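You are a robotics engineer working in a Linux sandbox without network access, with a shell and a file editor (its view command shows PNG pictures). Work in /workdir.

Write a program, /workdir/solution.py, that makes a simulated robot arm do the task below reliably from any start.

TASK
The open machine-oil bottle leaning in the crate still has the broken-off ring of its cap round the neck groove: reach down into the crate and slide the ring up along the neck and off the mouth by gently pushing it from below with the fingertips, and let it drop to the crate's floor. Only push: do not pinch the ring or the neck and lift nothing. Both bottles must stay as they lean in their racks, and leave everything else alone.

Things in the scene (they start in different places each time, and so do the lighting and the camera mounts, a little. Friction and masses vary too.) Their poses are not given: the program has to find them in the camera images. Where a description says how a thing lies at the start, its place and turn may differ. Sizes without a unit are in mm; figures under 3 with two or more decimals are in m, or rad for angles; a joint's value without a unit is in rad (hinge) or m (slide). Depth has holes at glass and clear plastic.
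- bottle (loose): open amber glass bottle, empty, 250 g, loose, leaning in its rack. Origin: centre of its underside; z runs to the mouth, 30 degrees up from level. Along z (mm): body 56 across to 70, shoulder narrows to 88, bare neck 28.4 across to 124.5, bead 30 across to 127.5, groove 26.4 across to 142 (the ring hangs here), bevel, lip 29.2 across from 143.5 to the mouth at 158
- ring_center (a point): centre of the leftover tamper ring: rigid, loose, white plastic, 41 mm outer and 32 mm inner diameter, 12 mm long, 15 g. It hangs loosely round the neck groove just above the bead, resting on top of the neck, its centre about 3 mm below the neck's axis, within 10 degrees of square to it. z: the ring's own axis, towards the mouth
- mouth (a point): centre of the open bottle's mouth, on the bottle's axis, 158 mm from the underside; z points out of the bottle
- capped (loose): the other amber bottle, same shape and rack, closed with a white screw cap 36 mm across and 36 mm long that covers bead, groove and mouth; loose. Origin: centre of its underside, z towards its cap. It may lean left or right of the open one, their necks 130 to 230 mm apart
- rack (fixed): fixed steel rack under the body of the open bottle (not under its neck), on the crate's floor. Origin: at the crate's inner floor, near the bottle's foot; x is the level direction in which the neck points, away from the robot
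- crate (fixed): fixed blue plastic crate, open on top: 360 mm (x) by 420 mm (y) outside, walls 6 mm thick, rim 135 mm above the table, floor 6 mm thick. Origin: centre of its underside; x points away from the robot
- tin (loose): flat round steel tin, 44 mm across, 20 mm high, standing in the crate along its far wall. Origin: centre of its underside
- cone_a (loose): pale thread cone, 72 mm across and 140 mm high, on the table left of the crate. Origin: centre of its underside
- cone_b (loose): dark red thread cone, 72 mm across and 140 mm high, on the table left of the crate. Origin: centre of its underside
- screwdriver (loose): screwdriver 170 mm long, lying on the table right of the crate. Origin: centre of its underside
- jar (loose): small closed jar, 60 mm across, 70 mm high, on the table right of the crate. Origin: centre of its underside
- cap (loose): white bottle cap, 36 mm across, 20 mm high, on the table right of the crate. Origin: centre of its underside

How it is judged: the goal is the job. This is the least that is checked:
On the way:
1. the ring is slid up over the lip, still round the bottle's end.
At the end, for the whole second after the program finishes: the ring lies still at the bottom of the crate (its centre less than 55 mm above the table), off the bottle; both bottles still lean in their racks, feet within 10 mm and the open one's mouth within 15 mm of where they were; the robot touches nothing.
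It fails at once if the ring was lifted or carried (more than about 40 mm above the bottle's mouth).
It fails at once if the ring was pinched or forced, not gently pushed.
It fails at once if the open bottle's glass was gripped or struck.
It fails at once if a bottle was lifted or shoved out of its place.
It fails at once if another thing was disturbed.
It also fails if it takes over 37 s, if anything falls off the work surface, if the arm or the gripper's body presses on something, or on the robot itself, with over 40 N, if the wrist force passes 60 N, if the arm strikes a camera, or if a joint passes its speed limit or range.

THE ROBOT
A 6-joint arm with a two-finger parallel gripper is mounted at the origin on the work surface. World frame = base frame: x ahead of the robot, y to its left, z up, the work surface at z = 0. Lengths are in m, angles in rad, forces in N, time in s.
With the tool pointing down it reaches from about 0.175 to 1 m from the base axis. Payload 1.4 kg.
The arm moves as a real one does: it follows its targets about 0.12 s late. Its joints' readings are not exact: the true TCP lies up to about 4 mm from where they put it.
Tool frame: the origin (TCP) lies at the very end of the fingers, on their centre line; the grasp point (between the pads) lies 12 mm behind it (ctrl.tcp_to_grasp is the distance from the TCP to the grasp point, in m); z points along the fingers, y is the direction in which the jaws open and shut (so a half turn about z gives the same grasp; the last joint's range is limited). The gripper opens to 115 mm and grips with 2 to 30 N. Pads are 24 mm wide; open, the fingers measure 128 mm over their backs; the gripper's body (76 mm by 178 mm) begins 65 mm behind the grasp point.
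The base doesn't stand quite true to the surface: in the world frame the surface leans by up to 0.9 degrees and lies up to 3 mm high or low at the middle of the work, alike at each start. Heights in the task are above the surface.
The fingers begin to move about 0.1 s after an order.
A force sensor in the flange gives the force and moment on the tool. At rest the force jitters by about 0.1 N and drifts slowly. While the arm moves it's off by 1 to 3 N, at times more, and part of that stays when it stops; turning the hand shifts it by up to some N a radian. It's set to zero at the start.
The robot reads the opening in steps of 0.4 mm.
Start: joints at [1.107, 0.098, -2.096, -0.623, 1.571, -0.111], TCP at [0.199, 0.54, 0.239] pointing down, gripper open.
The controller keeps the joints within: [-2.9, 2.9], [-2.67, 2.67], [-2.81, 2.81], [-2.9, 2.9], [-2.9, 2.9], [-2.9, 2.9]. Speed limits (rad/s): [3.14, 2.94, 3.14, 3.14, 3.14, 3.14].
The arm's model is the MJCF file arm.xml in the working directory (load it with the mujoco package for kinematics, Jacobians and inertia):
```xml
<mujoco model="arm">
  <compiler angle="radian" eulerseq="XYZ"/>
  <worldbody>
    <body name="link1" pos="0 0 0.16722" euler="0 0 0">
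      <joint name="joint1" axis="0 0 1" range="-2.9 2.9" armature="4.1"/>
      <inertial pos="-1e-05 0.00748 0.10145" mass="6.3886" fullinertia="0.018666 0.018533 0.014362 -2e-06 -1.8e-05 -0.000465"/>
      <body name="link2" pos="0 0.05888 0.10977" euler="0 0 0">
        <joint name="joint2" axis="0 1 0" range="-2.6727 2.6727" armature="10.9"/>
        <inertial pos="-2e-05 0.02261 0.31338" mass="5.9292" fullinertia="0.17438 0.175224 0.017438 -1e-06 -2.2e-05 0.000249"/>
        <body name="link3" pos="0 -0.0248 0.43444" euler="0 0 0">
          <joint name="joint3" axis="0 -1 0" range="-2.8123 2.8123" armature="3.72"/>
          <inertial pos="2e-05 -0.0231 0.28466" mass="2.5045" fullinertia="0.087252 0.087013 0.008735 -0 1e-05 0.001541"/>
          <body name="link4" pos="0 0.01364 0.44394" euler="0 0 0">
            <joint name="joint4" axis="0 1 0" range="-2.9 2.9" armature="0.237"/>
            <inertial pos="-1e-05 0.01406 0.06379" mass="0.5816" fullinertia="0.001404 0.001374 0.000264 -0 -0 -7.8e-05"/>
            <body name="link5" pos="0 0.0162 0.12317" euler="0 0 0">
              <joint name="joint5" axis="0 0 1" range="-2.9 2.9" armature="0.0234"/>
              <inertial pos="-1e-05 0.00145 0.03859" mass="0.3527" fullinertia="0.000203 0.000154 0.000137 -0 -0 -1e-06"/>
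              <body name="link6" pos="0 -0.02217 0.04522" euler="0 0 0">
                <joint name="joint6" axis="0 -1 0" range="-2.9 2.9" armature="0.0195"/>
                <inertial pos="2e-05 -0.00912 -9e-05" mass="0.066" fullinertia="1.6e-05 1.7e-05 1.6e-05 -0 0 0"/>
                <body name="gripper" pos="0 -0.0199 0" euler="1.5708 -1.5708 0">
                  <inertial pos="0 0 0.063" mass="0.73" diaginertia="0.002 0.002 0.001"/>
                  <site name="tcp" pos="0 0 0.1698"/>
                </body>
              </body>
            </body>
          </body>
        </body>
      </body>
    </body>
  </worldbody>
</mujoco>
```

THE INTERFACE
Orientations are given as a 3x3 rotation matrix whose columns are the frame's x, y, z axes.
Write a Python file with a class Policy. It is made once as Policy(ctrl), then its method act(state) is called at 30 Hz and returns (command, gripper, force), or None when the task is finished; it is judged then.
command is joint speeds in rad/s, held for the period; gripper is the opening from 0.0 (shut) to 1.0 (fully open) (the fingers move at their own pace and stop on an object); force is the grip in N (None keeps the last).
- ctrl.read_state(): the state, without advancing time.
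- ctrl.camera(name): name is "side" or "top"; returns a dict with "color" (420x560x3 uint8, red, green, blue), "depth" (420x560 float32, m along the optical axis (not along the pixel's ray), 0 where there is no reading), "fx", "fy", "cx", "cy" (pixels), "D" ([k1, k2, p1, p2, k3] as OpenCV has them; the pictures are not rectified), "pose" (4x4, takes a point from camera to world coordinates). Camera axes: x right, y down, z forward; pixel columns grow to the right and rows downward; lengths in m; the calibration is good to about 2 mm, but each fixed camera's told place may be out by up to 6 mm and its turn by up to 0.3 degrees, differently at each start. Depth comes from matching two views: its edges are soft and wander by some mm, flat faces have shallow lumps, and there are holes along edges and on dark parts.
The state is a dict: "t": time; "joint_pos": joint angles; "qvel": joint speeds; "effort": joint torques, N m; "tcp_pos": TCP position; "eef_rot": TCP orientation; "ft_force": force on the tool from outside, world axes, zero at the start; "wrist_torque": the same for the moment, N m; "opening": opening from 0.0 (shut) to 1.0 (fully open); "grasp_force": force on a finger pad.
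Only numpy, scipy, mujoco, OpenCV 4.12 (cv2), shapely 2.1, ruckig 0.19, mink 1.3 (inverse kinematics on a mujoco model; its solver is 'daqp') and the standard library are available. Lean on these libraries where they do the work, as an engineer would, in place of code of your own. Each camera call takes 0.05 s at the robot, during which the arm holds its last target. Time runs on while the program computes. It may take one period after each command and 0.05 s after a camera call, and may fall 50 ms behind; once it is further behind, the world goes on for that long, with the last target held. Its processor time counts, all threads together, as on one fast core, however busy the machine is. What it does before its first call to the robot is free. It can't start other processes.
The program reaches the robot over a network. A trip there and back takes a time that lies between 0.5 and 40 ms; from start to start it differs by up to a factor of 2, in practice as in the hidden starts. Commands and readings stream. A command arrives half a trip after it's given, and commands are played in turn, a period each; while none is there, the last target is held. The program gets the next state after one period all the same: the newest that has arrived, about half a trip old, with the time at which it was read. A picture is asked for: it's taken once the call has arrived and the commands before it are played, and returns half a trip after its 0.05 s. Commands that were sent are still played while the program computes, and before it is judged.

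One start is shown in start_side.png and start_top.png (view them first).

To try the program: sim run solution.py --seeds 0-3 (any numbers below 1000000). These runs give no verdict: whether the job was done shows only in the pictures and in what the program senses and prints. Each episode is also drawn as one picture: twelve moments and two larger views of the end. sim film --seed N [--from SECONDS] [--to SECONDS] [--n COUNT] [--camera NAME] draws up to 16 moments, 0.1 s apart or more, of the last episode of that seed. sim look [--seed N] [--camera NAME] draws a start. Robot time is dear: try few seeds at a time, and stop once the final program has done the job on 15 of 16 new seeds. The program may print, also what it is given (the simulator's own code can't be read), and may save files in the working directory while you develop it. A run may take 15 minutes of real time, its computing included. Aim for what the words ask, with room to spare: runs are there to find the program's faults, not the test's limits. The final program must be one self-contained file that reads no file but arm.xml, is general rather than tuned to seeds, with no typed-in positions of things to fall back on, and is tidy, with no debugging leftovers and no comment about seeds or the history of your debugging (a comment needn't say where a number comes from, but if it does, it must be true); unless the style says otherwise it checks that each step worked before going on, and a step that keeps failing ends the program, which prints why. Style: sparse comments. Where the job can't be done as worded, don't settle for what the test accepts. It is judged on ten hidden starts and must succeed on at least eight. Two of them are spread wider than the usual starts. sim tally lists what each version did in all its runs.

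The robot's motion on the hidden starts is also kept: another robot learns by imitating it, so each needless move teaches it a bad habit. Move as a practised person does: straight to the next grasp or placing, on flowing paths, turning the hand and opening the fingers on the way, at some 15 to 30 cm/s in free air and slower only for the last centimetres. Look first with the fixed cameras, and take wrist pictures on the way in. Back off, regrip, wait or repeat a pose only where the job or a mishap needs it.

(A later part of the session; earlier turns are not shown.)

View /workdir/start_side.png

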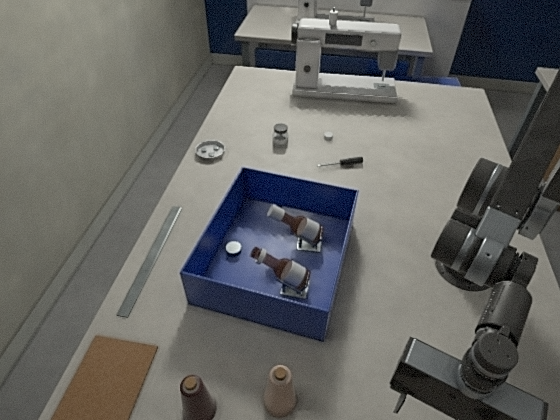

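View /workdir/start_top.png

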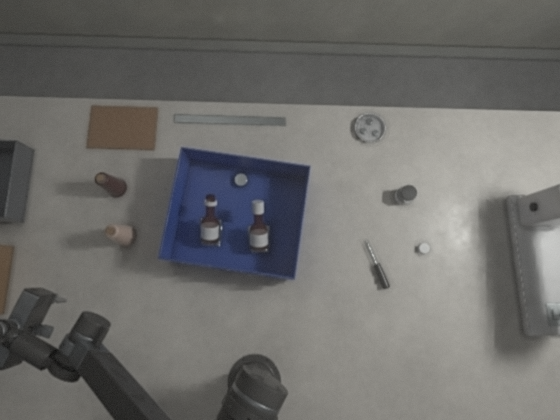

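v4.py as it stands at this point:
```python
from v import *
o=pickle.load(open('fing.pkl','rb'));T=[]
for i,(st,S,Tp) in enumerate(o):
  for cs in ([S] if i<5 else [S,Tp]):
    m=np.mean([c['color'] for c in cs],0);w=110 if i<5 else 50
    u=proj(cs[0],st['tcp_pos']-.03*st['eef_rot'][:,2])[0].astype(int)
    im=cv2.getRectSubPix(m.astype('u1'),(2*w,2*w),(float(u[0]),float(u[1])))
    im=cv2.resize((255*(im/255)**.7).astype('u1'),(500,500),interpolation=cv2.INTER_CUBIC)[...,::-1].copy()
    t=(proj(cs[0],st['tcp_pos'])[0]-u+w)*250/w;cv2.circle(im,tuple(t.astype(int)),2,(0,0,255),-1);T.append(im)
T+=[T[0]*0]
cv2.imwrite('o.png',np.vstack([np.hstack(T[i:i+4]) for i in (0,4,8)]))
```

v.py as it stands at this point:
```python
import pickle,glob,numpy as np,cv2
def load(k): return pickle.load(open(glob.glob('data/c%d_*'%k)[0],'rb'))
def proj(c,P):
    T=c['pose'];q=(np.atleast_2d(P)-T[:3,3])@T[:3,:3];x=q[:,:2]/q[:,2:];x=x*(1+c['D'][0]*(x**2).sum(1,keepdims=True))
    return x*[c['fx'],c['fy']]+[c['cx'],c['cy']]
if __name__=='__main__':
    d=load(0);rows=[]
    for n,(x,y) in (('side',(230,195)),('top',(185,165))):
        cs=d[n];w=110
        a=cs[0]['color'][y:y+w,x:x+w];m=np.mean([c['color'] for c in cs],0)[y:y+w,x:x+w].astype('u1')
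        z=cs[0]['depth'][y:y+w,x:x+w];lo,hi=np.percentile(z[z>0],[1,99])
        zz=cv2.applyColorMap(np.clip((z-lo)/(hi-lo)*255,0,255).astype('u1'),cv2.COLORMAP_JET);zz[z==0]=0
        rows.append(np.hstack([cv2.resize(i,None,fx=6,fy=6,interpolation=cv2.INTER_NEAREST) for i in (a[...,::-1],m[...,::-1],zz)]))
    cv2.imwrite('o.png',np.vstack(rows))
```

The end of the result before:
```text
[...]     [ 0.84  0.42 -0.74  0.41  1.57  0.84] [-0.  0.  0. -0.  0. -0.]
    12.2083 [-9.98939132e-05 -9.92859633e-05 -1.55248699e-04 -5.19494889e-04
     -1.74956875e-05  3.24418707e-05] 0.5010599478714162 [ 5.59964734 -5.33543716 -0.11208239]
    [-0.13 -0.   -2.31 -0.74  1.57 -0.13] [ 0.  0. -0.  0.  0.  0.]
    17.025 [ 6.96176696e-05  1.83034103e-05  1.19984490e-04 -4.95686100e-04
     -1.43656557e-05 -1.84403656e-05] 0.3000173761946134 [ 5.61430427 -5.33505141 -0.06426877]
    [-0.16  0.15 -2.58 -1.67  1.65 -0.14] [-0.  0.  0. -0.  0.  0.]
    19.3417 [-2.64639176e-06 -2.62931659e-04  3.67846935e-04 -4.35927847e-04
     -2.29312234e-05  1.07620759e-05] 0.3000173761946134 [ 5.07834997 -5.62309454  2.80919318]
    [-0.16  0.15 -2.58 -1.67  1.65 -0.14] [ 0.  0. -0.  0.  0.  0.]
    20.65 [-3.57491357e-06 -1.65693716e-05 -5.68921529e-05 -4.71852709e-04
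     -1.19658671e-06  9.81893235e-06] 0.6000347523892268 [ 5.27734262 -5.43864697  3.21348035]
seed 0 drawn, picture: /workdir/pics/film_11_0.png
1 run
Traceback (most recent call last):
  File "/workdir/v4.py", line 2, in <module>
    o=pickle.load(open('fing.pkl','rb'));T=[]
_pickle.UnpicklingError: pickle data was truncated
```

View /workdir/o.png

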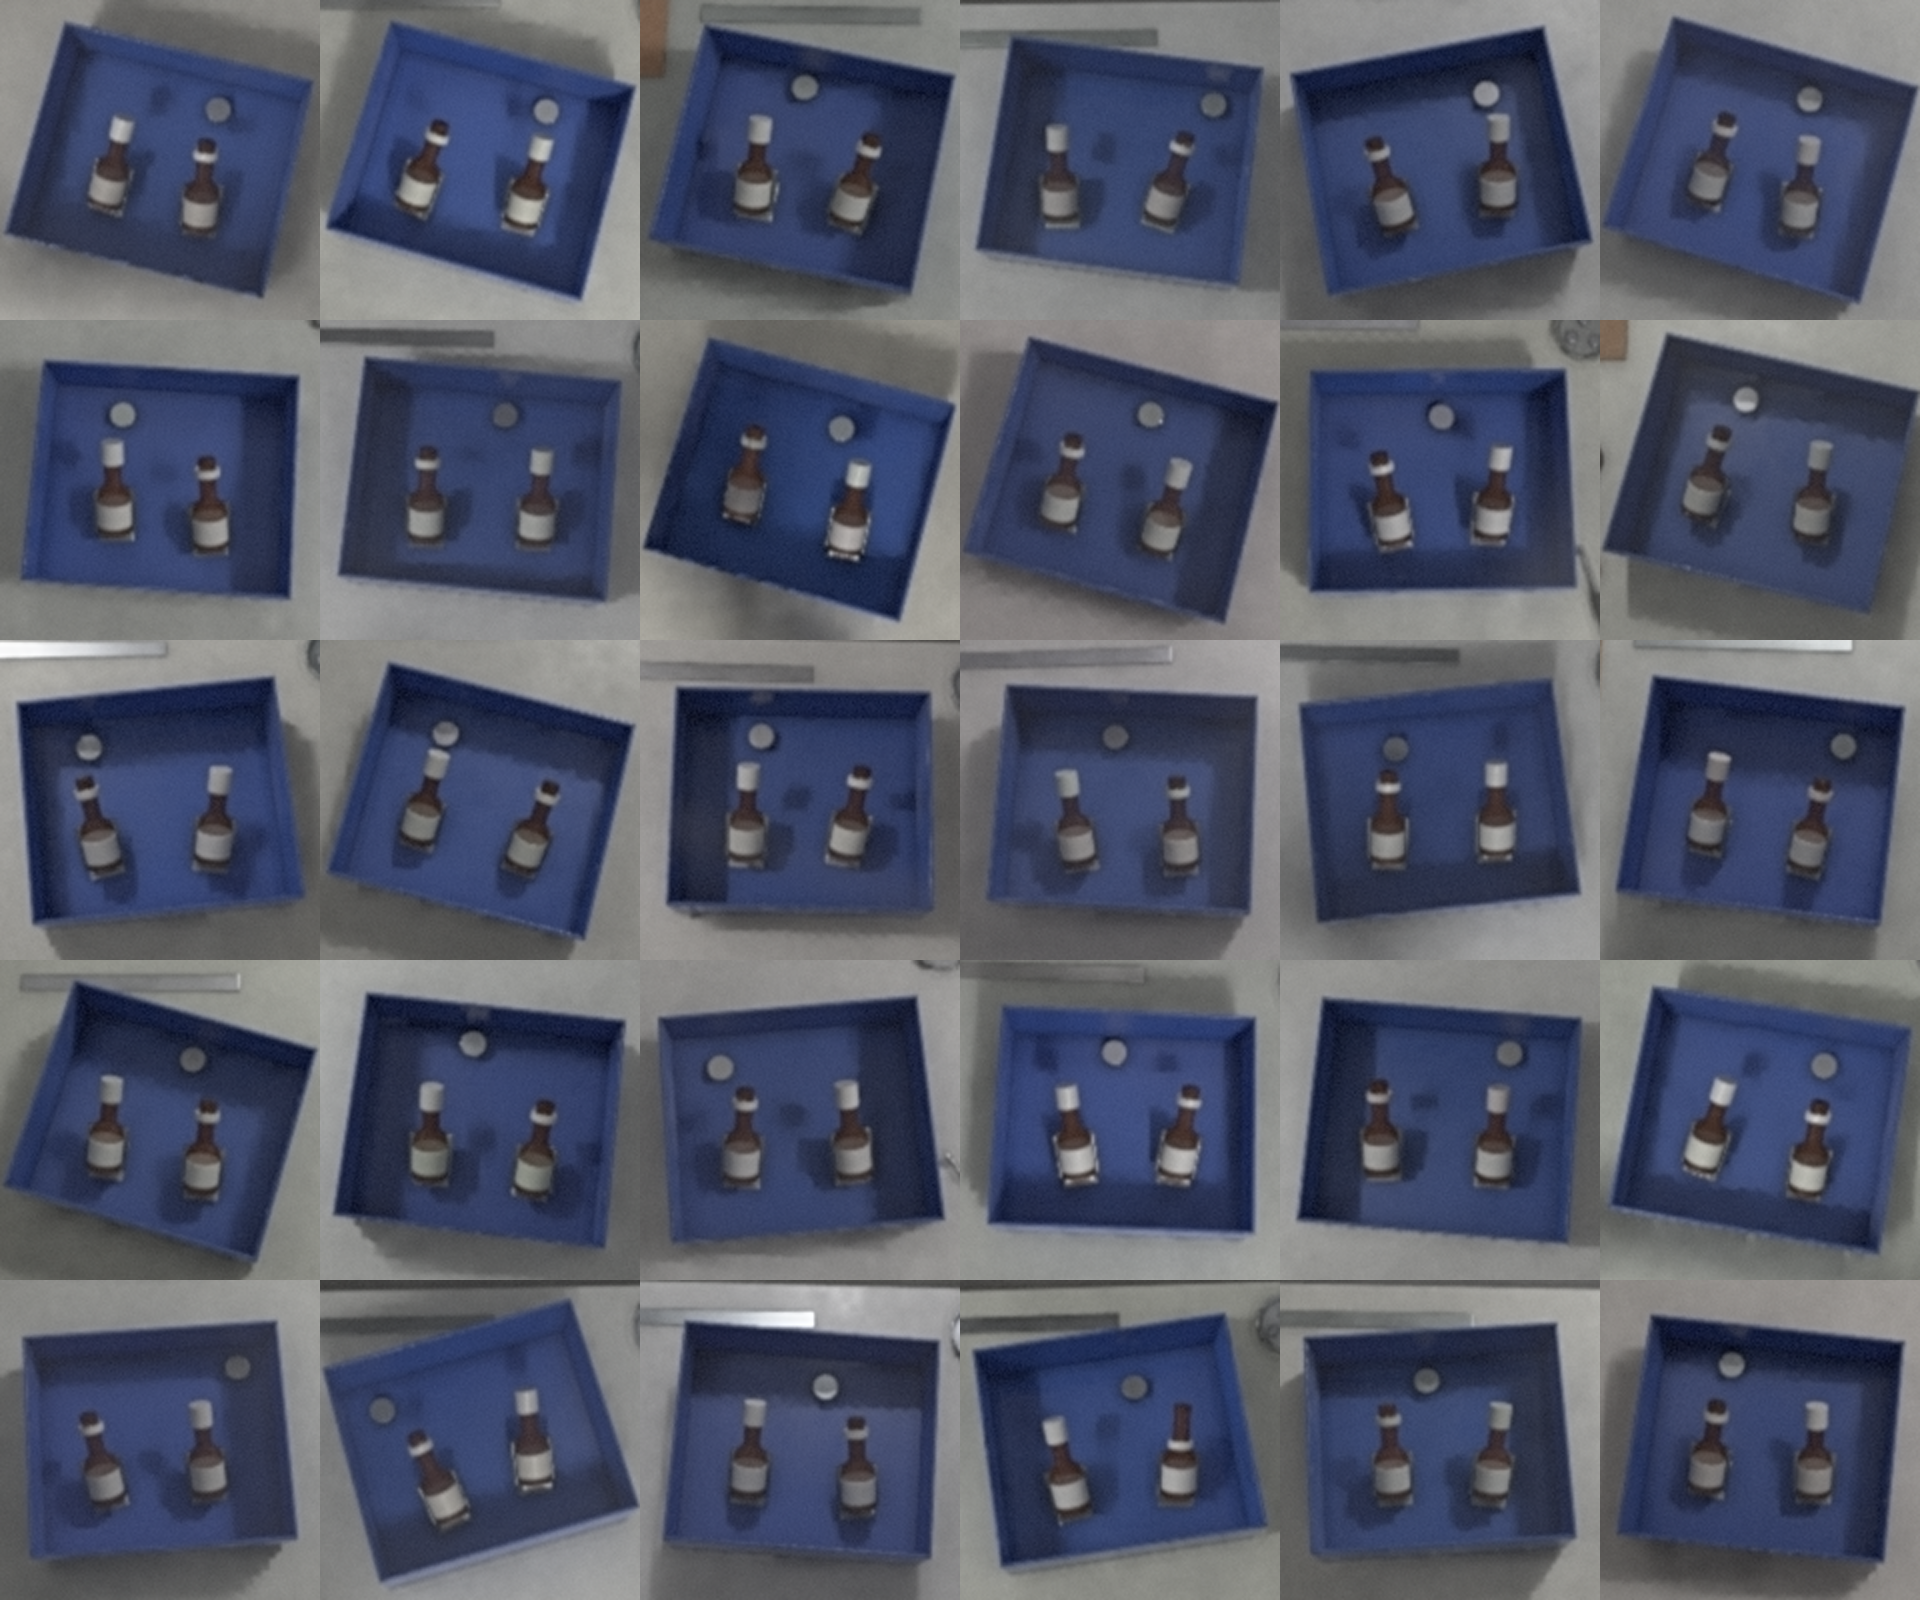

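```bash
cd /workdir; ls -la fing.pkl; python - <<'E'
import pickle
u=pickle._Unpickler(open('fing.pkl','rb'))
try: u.load()
except Exception as e: print(e)
o=[x for s in u.metastack+[u.stack] for x in s if isinstance(x,tuple) and len(x)==3 and isinstance(x[0],dict)]
print(len(o));pickle.dump(o,open('fing2.pkl','wb'))
E
sed -i 's/fing.pkl/fing2.pkl/; s/^T+=.*/T+=[T[0]*0]*(12-len(T))/' v4.py; python v4.py
```

View /workdir/o.png

```text
-rw-r--r-- 1 agent agent 67108864 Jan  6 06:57 fing.pkl

6
```

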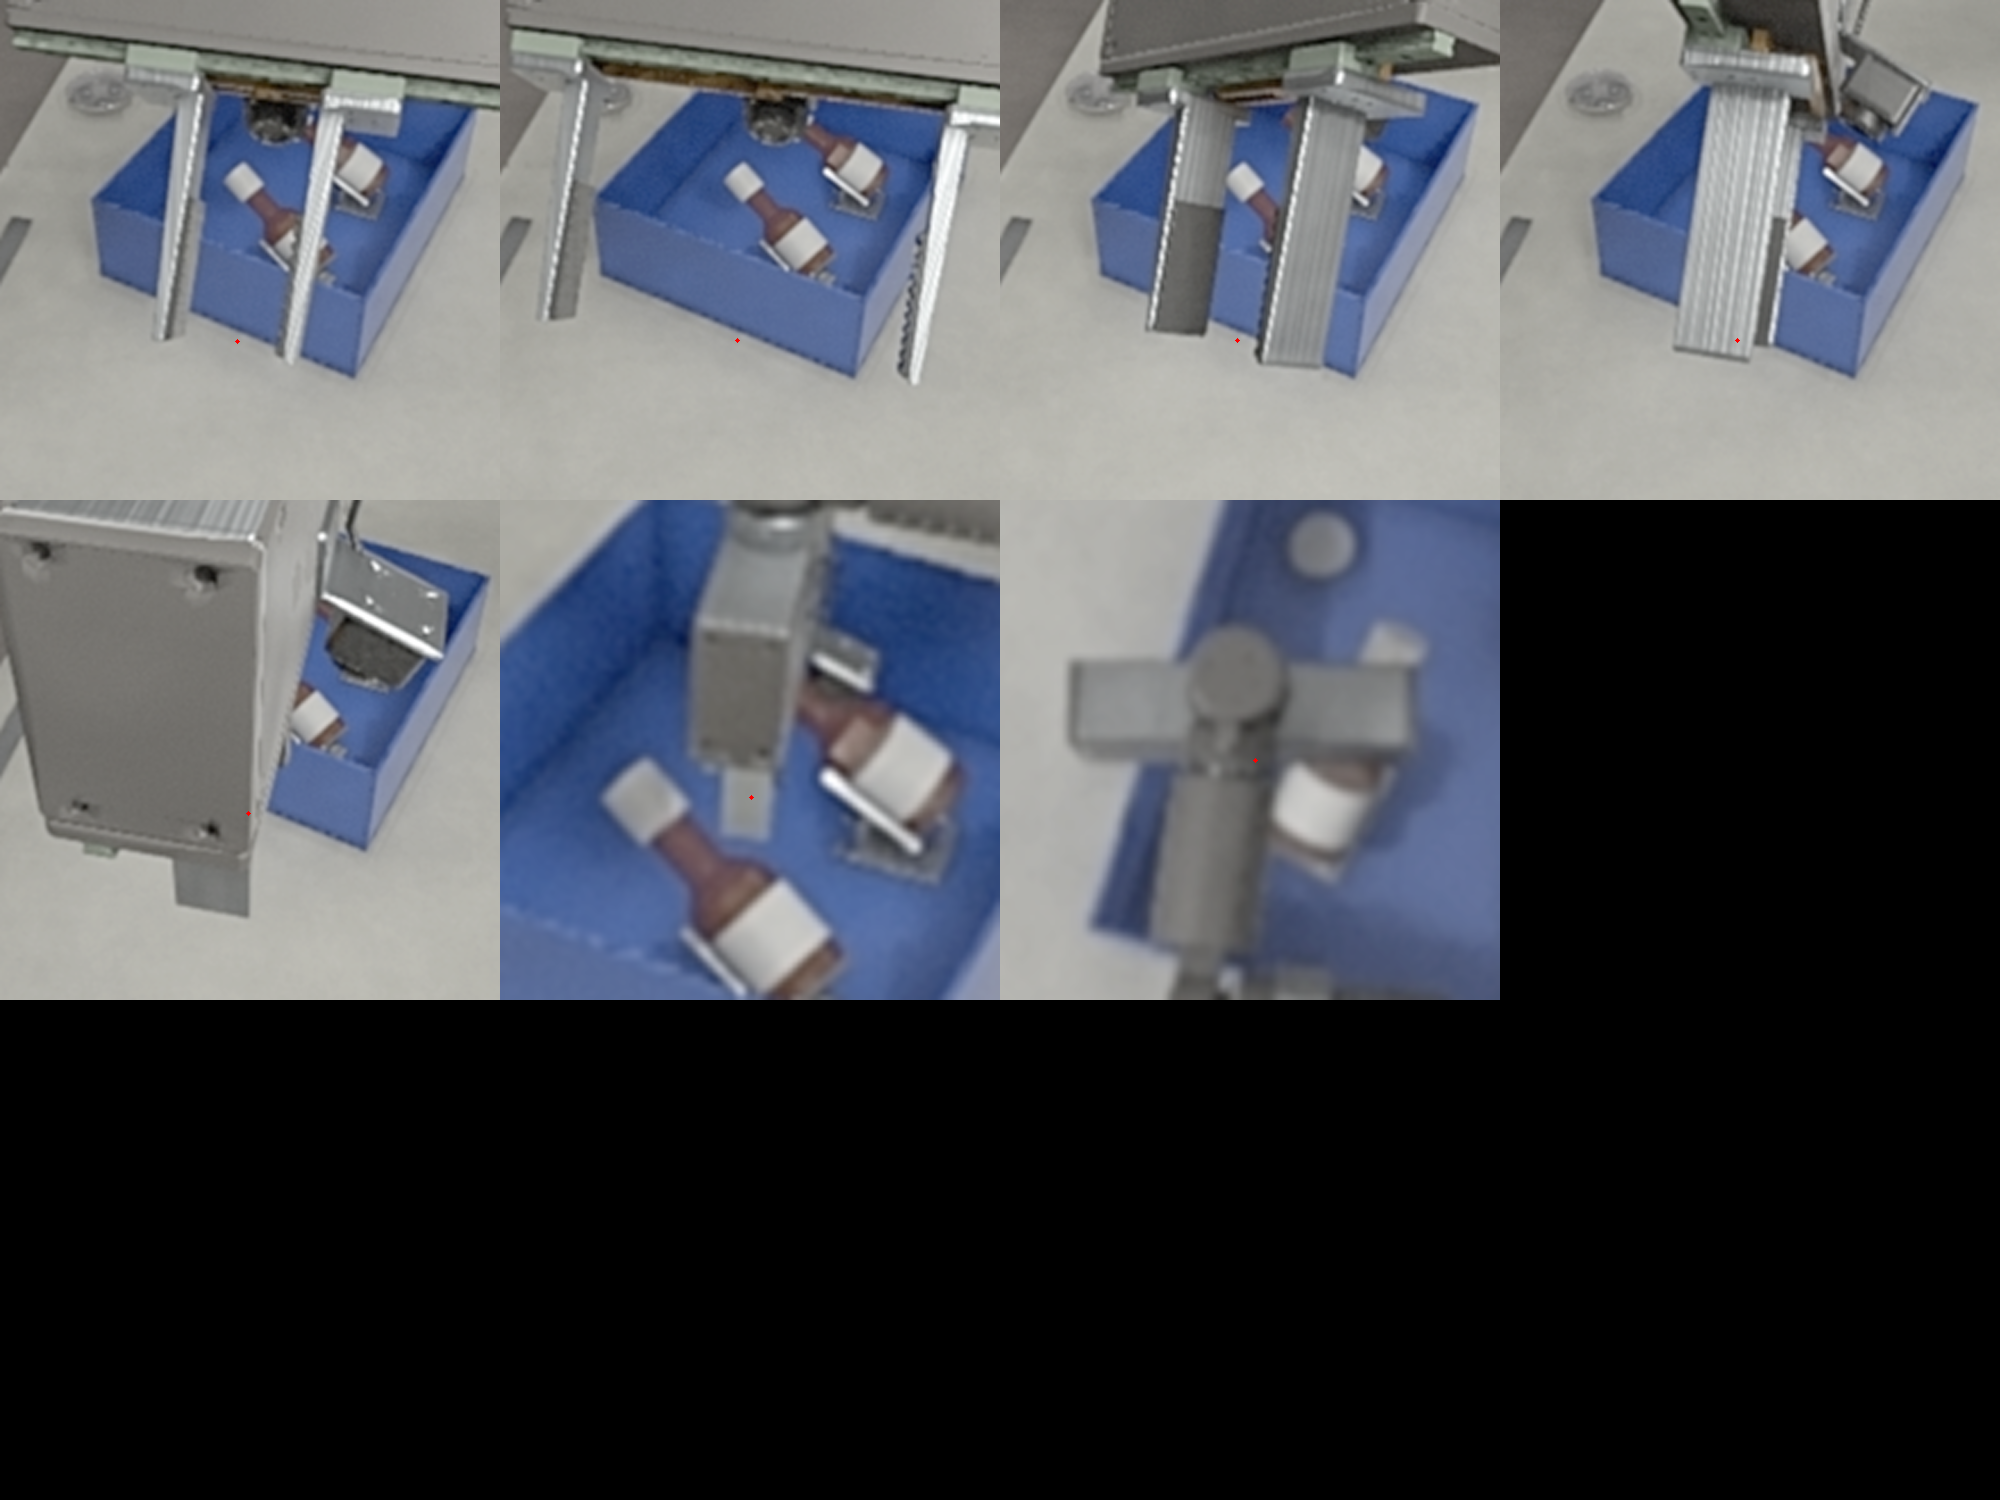

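```bash
cd /workdir; rm fing.pkl; cat > v5.py <<'E'
from v import *
def cloud(cs):
    c=cs[0];Z=np.array([x['depth'] for x in cs]);n=(Z>0).sum(0);z=Z.sum(0)/np.maximum(n,1)
    v,u=np.mgrid[:420,:560];x=(u-c['cx'])/c['fx'];y=(v-c['cy'])/c['fy'];k=1-c['D'][0]*(x*x+y*y)
    P=np.dstack([x*k*z,y*k*z,z])@c['pose'][:3,:3].T+c['pose'][:3,3]
    return P,n>0,np.mean([x['color'] for x in cs],0)
def plot(P,C,ax,lo,sc,size):
    im=np.zeros((size[1],size[0],3),'u1')+255
    for g in np.arange(-1,1,.01):
        cv2.line(im,(int((g-lo[0])*sc),0),(int((g-lo[0])*sc),size[1]),(220,220,220) if round(g*100)%5 else (150,150,255));y=size[1]-int((g-lo[1])*sc);cv2.line(im,(0,y),(size[0],y),(220,220,220) if round(g*100)%5 else (150,150,255))
    for p,c in zip(P,C): cv2.circle(im,(int((p[ax[0]]-lo[0])*sc),size[1]-int((p[ax[1]]-lo[1])*sc)),1,[int(i) for i in c[::-1]],-1)
    return im
if __name__=='__main__':
  for k in range(10):
    d=load(k);P,ok,C=cloud(d['top'])
    blue=(C[...,2]>1.25*C[...,0])&ok&(abs(P[...,1])<.6)&(P[...,0]>.1)&(P[...,0]<1)&(P[...,2]>-.02)
    rim=blue&(P[...,2]>.11);r=cv2.minAreaRect(P[rim][:,:2].astype('f4'));fl=blue&(P[...,2]<.02)
    print(k,np.round(np.r_[r[0],r[1],r[2]],3),'floor',np.median(P[fl][:,2]).round(4),'rim',np.percentile(P[rim][:,2],80).round(4))
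    box=cv2.boxPoints((r[0],(r[1][0]-.06,r[1][1]-.06),r[2]));m=np.zeros((420,560),'u1');cv2.fillConvexPoly(m,proj(d['top'][0],np.c_[box,[.1]*4]).astype('i4'),1)
    w=(m>0)&ok&(C[...,2]<1.15*C[...,0])&(C[...,1]>.85*C[...,0])&(P[...,2]>.05)
    N,L,S,_=cv2.connectedComponentsWithStats(w.astype('u1'))
    for i in range(1,N):
        if S[i,4]>8: print('   ',S[i,4],P[L==i].mean(0).round(3),np.percentile(P[L==i][:,2],95).round(3),C[L==i].mean(0).round())
  o=pickle.load(open('fing2.pkl','rb'));A=[];B=[]
  for st,S,T in o:
    for cs in (S,):
        P,ok,C=cloud(cs);Q=(P[ok]-st['tcp_pos'])@st['eef_rot'];m=(abs(Q[:,:2])<.11).all(1)&(Q[:,2]>-.2)&(Q[:,2]<.02);Q[:,2]*=-1;A.append((Q[m][::2],C[ok][m][::2]))
  cv2.imwrite('o.png',np.vstack([np.hstack([plot(*A[i],ax,(-.11,-.02),2200,(490,490)) for i in (0,2,3,4)]) for ax in ((0,2),(1,2))]))
E
python v5.py
```

View /workdir/o.png

```text
0 [ 0.519 -0.149  0.427  0.366 73.268] floor 0.0123 rim 0.1299
    111 [ 0.571 -0.08   0.131] 0.142 [172. 173. 176.]
    224 [ 0.487 -0.038  0.086] 0.101 [150. 150. 150.]
    46 [ 0.517 -0.219  0.127] 0.137 [159. 158. 162.]
    221 [ 0.43  -0.199  0.089] 0.103 [151. 150. 150.]
1 [ 4.920e-01 -8.000e-03  3.640e-01  4.260e-01  1.568e+01] floor 0.0026 rim 0.1204
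    38 [ 0.538 -0.098  0.114] 0.126 [149. 150. 150.]
    108 [0.488 0.084 0.12 ] 0.134 [148. 152. 150.]
    201 [ 0.45  -0.117  0.078] 0.093 [123. 122. 121.]
    203 [0.397 0.055 0.077] 0.092 [113. 112. 111.]
2 [ 0.537 -0.109  0.427  0.366 76.253] floor 0.0132 rim 0.1299
    106 [ 0.584 -0.036  0.134] 0.144 [135. 135. 139.]
    43 [ 0.525 -0.205  0.127] 0.138 [135. 134. 139.]
    202 [ 0.493 -0.003  0.087] 0.102 [115. 115. 114.]
    206 [ 0.444 -0.168  0.09 ] 0.103 [117. 117. 117.]
3 [ 0.569  0.165  0.424  0.366 81.847] floor 0.0034 rim 0.1223
    40 [0.582 0.23  0.116] 0.125 [154. 154. 159.]
    100 [0.568 0.073 0.126] 0.136 [148. 150. 154.]
    200 [0.496 0.252 0.078] 0.093 [131. 128. 128.]
    194 [0.474 0.093 0.08 ] 0.094 [134. 131. 132.]
4 [ 0.568 -0.127  0.365  0.428  2.774] floor 0.0071 rim 0.1255
    127 [ 0.584 -0.033  0.123] 0.138 [132. 135. 136.]
    46 [ 0.563 -0.224  0.103] 0.112 [133. 132. 134.]
    204 [ 0.509 -0.218  0.083] 0.098 [123. 123. 124.]
    210 [ 0.485 -0.038  0.083] 0.097 [118. 118. 118.]
5 [ 0.563  0.117  0.421  0.363 75.263] floor 0.001 rim 0.1191
    102 [0.609 0.188 0.119] 0.132 [147. 148. 151.]
    45 [0.528 0.026 0.099] 0.106 [157. 154. 154.]
    195 [0.515 0.208 0.075] 0.089 [125. 124. 124.]
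    206 [0.478 0.043 0.076] 0.09 [149. 148. 148.]
6 [ 5.5300e-01 -1.9000e-02  4.2500e-01  3.6400e-01  8.6055e+01] floor 0.0077 rim 0.1252
    47 [0.588 0.063 0.118] 0.129 [120. 117. 120.]
    104 [ 0.573 -0.103  0.127] 0.141 [140. 141. 145.]
    223 [0.5   0.071 0.079] 0.093 [101. 100.  99.]
    226 [ 0.479 -0.11   0.084] 0.099 [126. 124. 122.]
7 [ 0.611  0.117  0.422  0.365 80.753] floor 0.0058 rim 0.124
    106 [0.647 0.195 0.123] 0.136 [127. 128. 134.]
    38 [0.622 0.032 0.123] 0.13 [125. 124. 130.]
    182 [0.549 0.214 0.082] 0.094 [111. 111. 115.]
    185 [0.532 0.033 0.083] 0.096 [113. 113. 117.]
8 [0.536 0.019 0.364 0.425 9.238] floor 0.0069 rim 0.1242
    100 [ 0.565 -0.081  0.127] 0.138 [148. 147. 150.]
    45 [0.54  0.132 0.118] 0.129 [143. 139. 141.]
    217 [ 0.47  -0.079  0.081] 0.095 [142. 141. 141.]
    215 [0.456 0.103 0.08 ] 0.095 [139. 137. 137.]
9 [0.498 0.121 0.364 0.425 9.696] floor 0.0084 rim 0.1264
    110 [0.529 0.023 0.13 ] 0.142 [146. 148. 147.]
    49 [0.51  0.202 0.118] 0.131 [132. 131. 132.]
    223 [0.434 0.016 0.085] 0.099 [126. 126. 124.]
    220 [0.422 0.186 0.083] 0.097 [130. 130. 129.]
```

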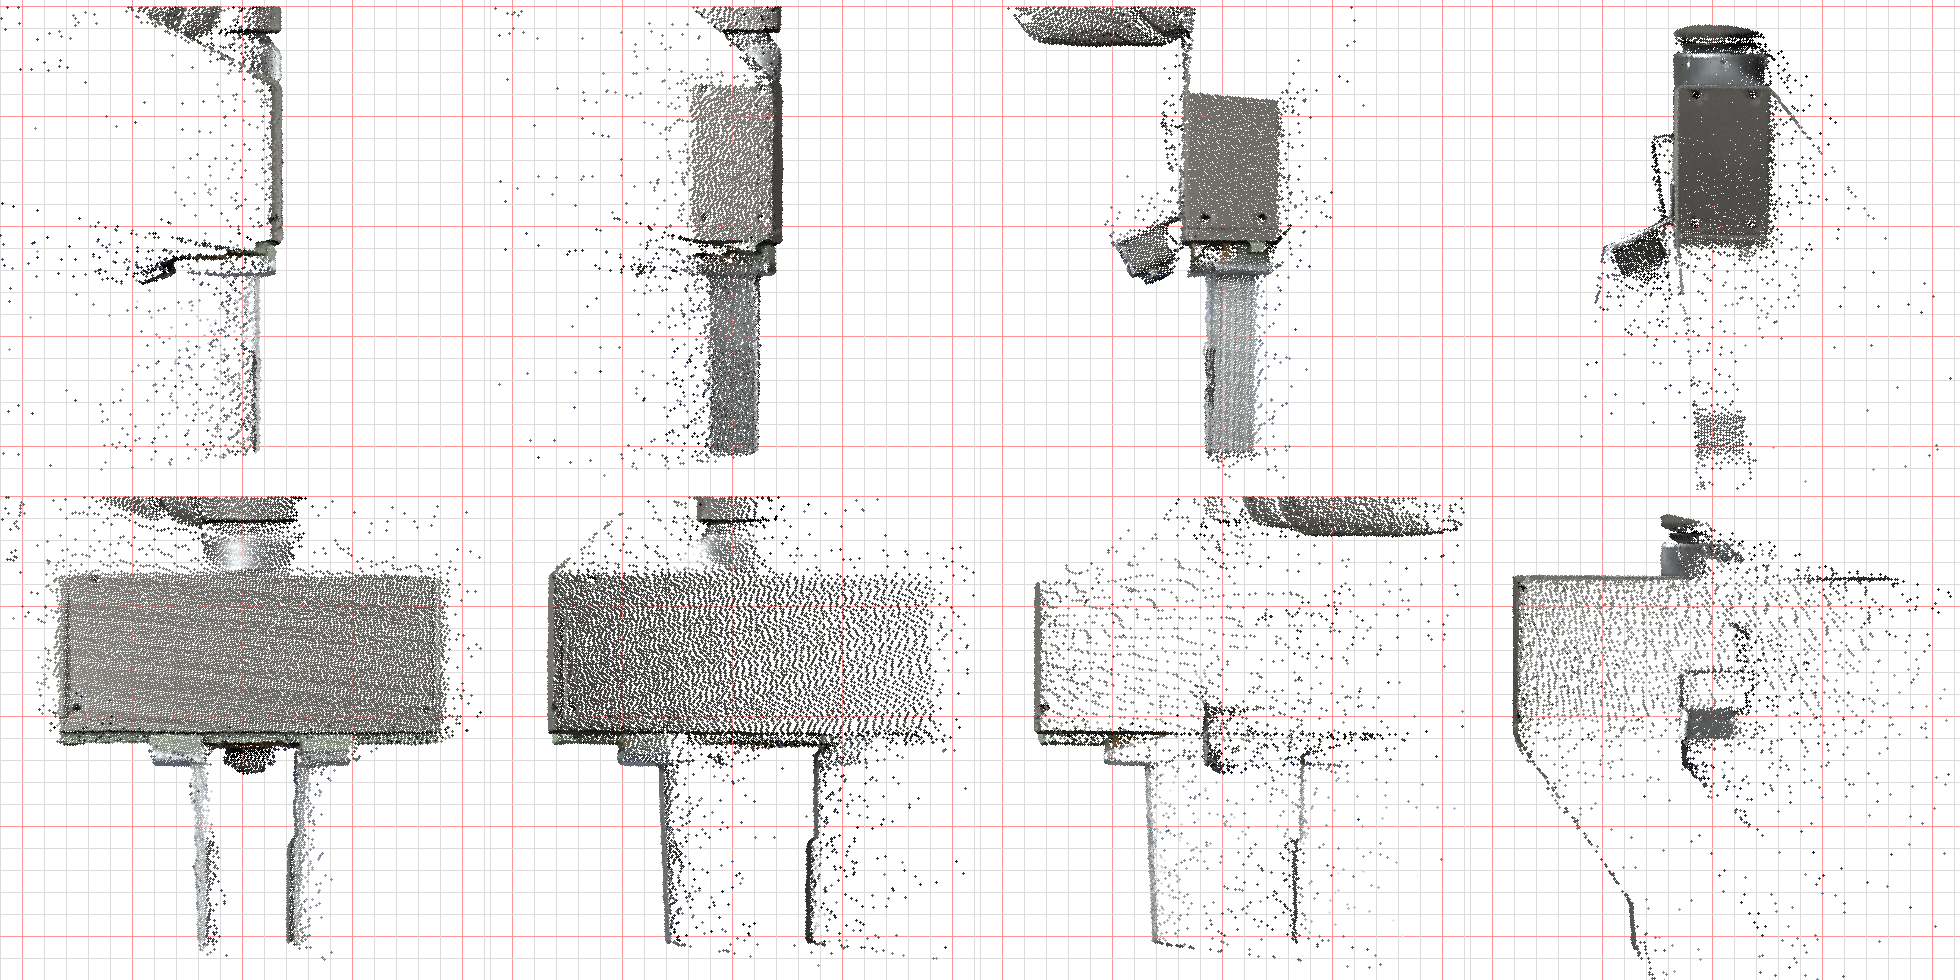

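```bash
cd /workdir; cat > toy.py <<'E'
import numpy as np, mujoco, sys
from multiprocessing import Pool
def frustum(n,s0,r0,s1,r1):
    a=np.arange(32)*np.pi/16;v=np.r_[np.c_[r0*np.cos(a),r0*np.sin(a),[s0]*32],np.c_[r1*np.cos(a),r1*np.sin(a),[s1]*32]]/1e3
    return f'<mesh name="{n}" vertex="{" ".join(map(str,v.ravel()))}"/>'
def build(mu,muf,s0,tilt):
    cyl=lambda a,b,r,m=0.001:f'<geom type="cylinder" size="{r/1e3} {(b-a)/2e3}" pos="0 0 {(a+b)/2e3}" mass="{m}"/>'
    N=16;ring=''.join(f'<geom type="box" size=".00225 {.0205*np.tan(np.pi/N)*.95} .006" pos="{.01825*np.cos(a)} {.01825*np.sin(a)} 0" euler="0 0 {a}" mass="{.015/N}"/>' for a in np.arange(N)*2*np.pi/N+.1)
    # frame: z bottle axis, x up
    fin=lambda n,sg:f'<body name="{n}" mocap="true" pos=".2 0 0"/><body name="b{n}" pos=".2 0 0" gravcomp="1"><freejoint/><geom name="{n}" type="box" size=".04 .00325 .012" pos=".04 {sg*.00325} 0" mass="2" priority="1" friction="{muf}"/></body>'
    return mujoco.MjModel.from_xml_string(f'''<mujoco><compiler angle="radian"/><option timestep=".001" gravity="{-9.81*.866} 0 {-9.81*.5}" cone="elliptic" impratio="5" integrator="implicitfast"/>
<default><geom friction="{mu}" solref=".004 1" solimp=".95 .99 .0005"/></default><asset>{frustum('sh',70,28,88,14.2)}{frustum('bv',142,13.2,143.5,14.6)}</asset><worldbody>
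<geom type="box" size=".03 .03 .002" pos="0 0 -.002"/>
<geom type="box" size=".002 .015 .035" pos="{-.03*.707} {.03*.707} .035" euler="0 0 -.785"/><geom type="box" size=".002 .015 .035" pos="{-.03*.707} {-.03*.707} .035" euler="0 0 .785"/>
<body name="bot"><freejoint/>{cyl(0,70,28,.19)}<geom type="mesh" mesh="sh" mass=".02"/>{cyl(88,124.5,14.2,.02)}{cyl(124.5,127.5,15)}{cyl(127.5,142,13.2,.008)}<geom type="mesh" mesh="bv" mass=".001"/>{cyl(143.5,158,14.6,.01)}</body>
<body name="ring" pos="{-.0027 if s0>120 else -.0017} 0 {s0/1e3}"><freejoint/>{ring}</body>{fin('L',1)}{fin('R',-1)}</worldbody>
<contact><exclude body1="bL" body2="bR"/></contact><equality><weld body1="L" body2="bL" solref=".01 1"/><weld body1="R" body2="bR" solref=".01 1"/></equality></mujoco>''')
def run(keys,mu=.4,muf=1.,s0=134,err=(0,0,0),verbose=False):
    # keys: t, s (front corner), u (front corner), gap, lean (deg from square to the axis, + = top forward)
    m=build(mu,muf,s0,0);d=mujoco.MjData(m);K=np.array(keys,float);f=np.zeros(6);Fr=Fg=0;mv=0
    for i in range(int((K[-1,0]+.6)*1000)):
        t=i/1e3;s,u,g,a=[np.interp(t-.3,K[:,0],K[:,j]) for j in range(1,5)];a=np.radians(a)
        for j,sg in enumerate((1,-1)):
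            d.mocap_pos[j]=np.array([u+12*np.sin(a)+err[2],sg*g/2+err[1],s-12*np.cos(a)+err[0]])/1e3;d.mocap_quat[j]=[np.cos(a/2),0,-np.sin(a/2),0]
            if i==0: d.qpos[14+7*j:21+7*j]=np.r_[d.mocap_pos[j],d.mocap_quat[j]]
        mujoco.mj_step(m,d)
        if i%5==0:
            r=gl=0
            for k,c in enumerate(d.contact):
                b=sorted(m.geom_bodyid[[c.geom1,c.geom2]])
                if b[1]>2:
                    mujoco.mj_contactForce(m,d,k,f);r+=f[0]*(b[0]==2);gl+=f[0]*(b[0]==1)
            if i==0: rs=gs=0
            rs+=(r-rs)/8;gs+=(gl-gs)/8;Fr=max(Fr,rs);Fg=max(Fg,gs);mv=max(mv,np.linalg.norm(d.xpos[1]+d.xmat[1].reshape(3,3)[:,2]*.158-[0,0,.158]))
            if verbose and i%200==0: print(t,round(s,1),(d.qpos[7:10]*1e3).round(1),np.degrees(np.arcsin(d.xmat[2].reshape(3,3)[:2,2])).round(),round(rs,2),round(gs,2))
    return '%s %4.1f %4.1f %4.1f'%('ok ' if d.qpos[7]<-.06 else 'BAD',Fr,Fg,mv*1e3)
def job(a): return run(*a)
if __name__=='__main__':
    with Pool(4) as p:
        for lean in (-8,0,10,20,30):
          for u in (4,-3,-10):
            keys=[(0,120,u,35,lean),(2.3,166,u,35,lean)]
            print(lean,u,' | '.join(p.map(job,[(keys,mu,muf,134,e) for mu,muf in((.25,.6),(.5,1.),(.8,1.3)) for e in((0,0,0),(0,1.8,0))])))
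E
time python toy.py
```

```text
-8 4 ok   0.2  0.0  0.0 | ok   0.2  0.0  0.0 | ok   1.2  0.0  0.9 | ok   1.5  0.0  1.1 | ok   4.6  0.0  1.6 | ok   4.3  0.0  1.6
-8 -3 ok   0.2  0.0  0.0 | ok   0.5  0.0  0.0 | ok   1.3  0.0  1.0 | ok   1.2  0.0  1.1 | ok   4.1  0.0  1.4 | ok   3.7  0.0  1.5
-8 -10 ok   0.2  0.0  0.0 | ok   0.2  0.0  0.0 | ok   1.1  0.0  0.8 | ok   1.4  0.0  1.1 | ok   4.1  0.0  1.6 | ok   4.8  0.0  1.5
0 4 ok   0.3  0.0  0.0 | BAD  2.3  0.0 14.3 | ok   1.6  0.0  1.5 | ok   1.4  0.0  1.3 | ok   4.3  0.0  1.9 | ok   4.4  0.0  1.6
0 -3 ok   0.3  0.0  0.0 | ok   0.4  0.0  0.0 | ok   1.4  0.0  1.5 | ok   1.9  0.0  1.6 | ok   4.1  0.0  1.7 | ok   3.6  0.0  1.8
0 -10 ok   0.3  0.0  0.0 | ok   1.0  0.0  0.1 | ok   1.7  0.0  1.5 | ok   1.5  0.0  1.6 | ok   3.6  0.0  1.8 | ok   4.1  0.0  1.6
10 4 ok   0.8  0.0  0.2 | ok   0.8  0.0  0.2 | ok   1.5  0.0  1.7 | ok   1.7  0.0  1.7 | ok   3.1  0.0  2.0 | BAD  4.6  0.0 18.8
10 -3 ok   0.7  0.0  0.1 | ok   0.5  0.0  0.1 | ok   1.5  0.0  1.7 | ok   1.9  0.0  1.8 | ok   4.7  0.0  2.2 | ok   3.8  0.0  1.7
10 -10 ok   1.1  0.0  0.1 | ok   0.6  0.0  0.1 | ok   1.3  0.0  1.7 | ok   1.5  0.0  1.9 | ok   2.9  0.0  1.8 | ok   3.7  0.0  1.8
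20 4 ok   1.2  0.0  1.3 | ok   0.9  0.0  0.3 | ok   1.9  0.0  1.9 | ok   1.5  0.0  3.0 | ok   7.8  0.0  2.6 | BAD  4.0  0.0 15.6
20 -3 ok   1.1  0.0  1.3 | ok   0.9  0.0  0.2 | ok   1.5  0.0  2.0 | ok   1.6  0.0  2.2 | ok   4.2  0.0  2.1 | ok   6.3  0.0  2.9
20 -10 ok   1.1  0.0  1.3 | ok   0.8  0.0  0.3 | ok   1.6  0.0  1.9 | ok   1.7  0.0  2.2 | ok   6.5  0.0  2.5 | ok   3.6  0.0  3.2
30 4 ok   1.1  0.0  1.8 | ok   1.1  0.0  2.7 | ok   1.6  0.0  2.0 | ok   1.6  0.0  3.2 | ok  10.4  0.0  2.7 | ok   4.5  0.0 353.4
30 -3 ok   1.0  0.0  1.8 | ok   1.1  0.0  2.3 | ok   1.9  0.0  2.1 | ok   1.7  0.0  2.0 | ok   4.5  0.0  1.9 | ok   3.8  0.0  3.7
30 -10 ok   8.6  0.0  2.2 | ok   7.1  0.0  2.1 | ok  124.4  0.0  2.9 | ok  25.0  0.0  3.1 | ok  149.7  0.0  3.0 | BAD 27.3  0.0 20.2

real	0m41.143s
user	1m56.119s
sys	0m0.416s
```

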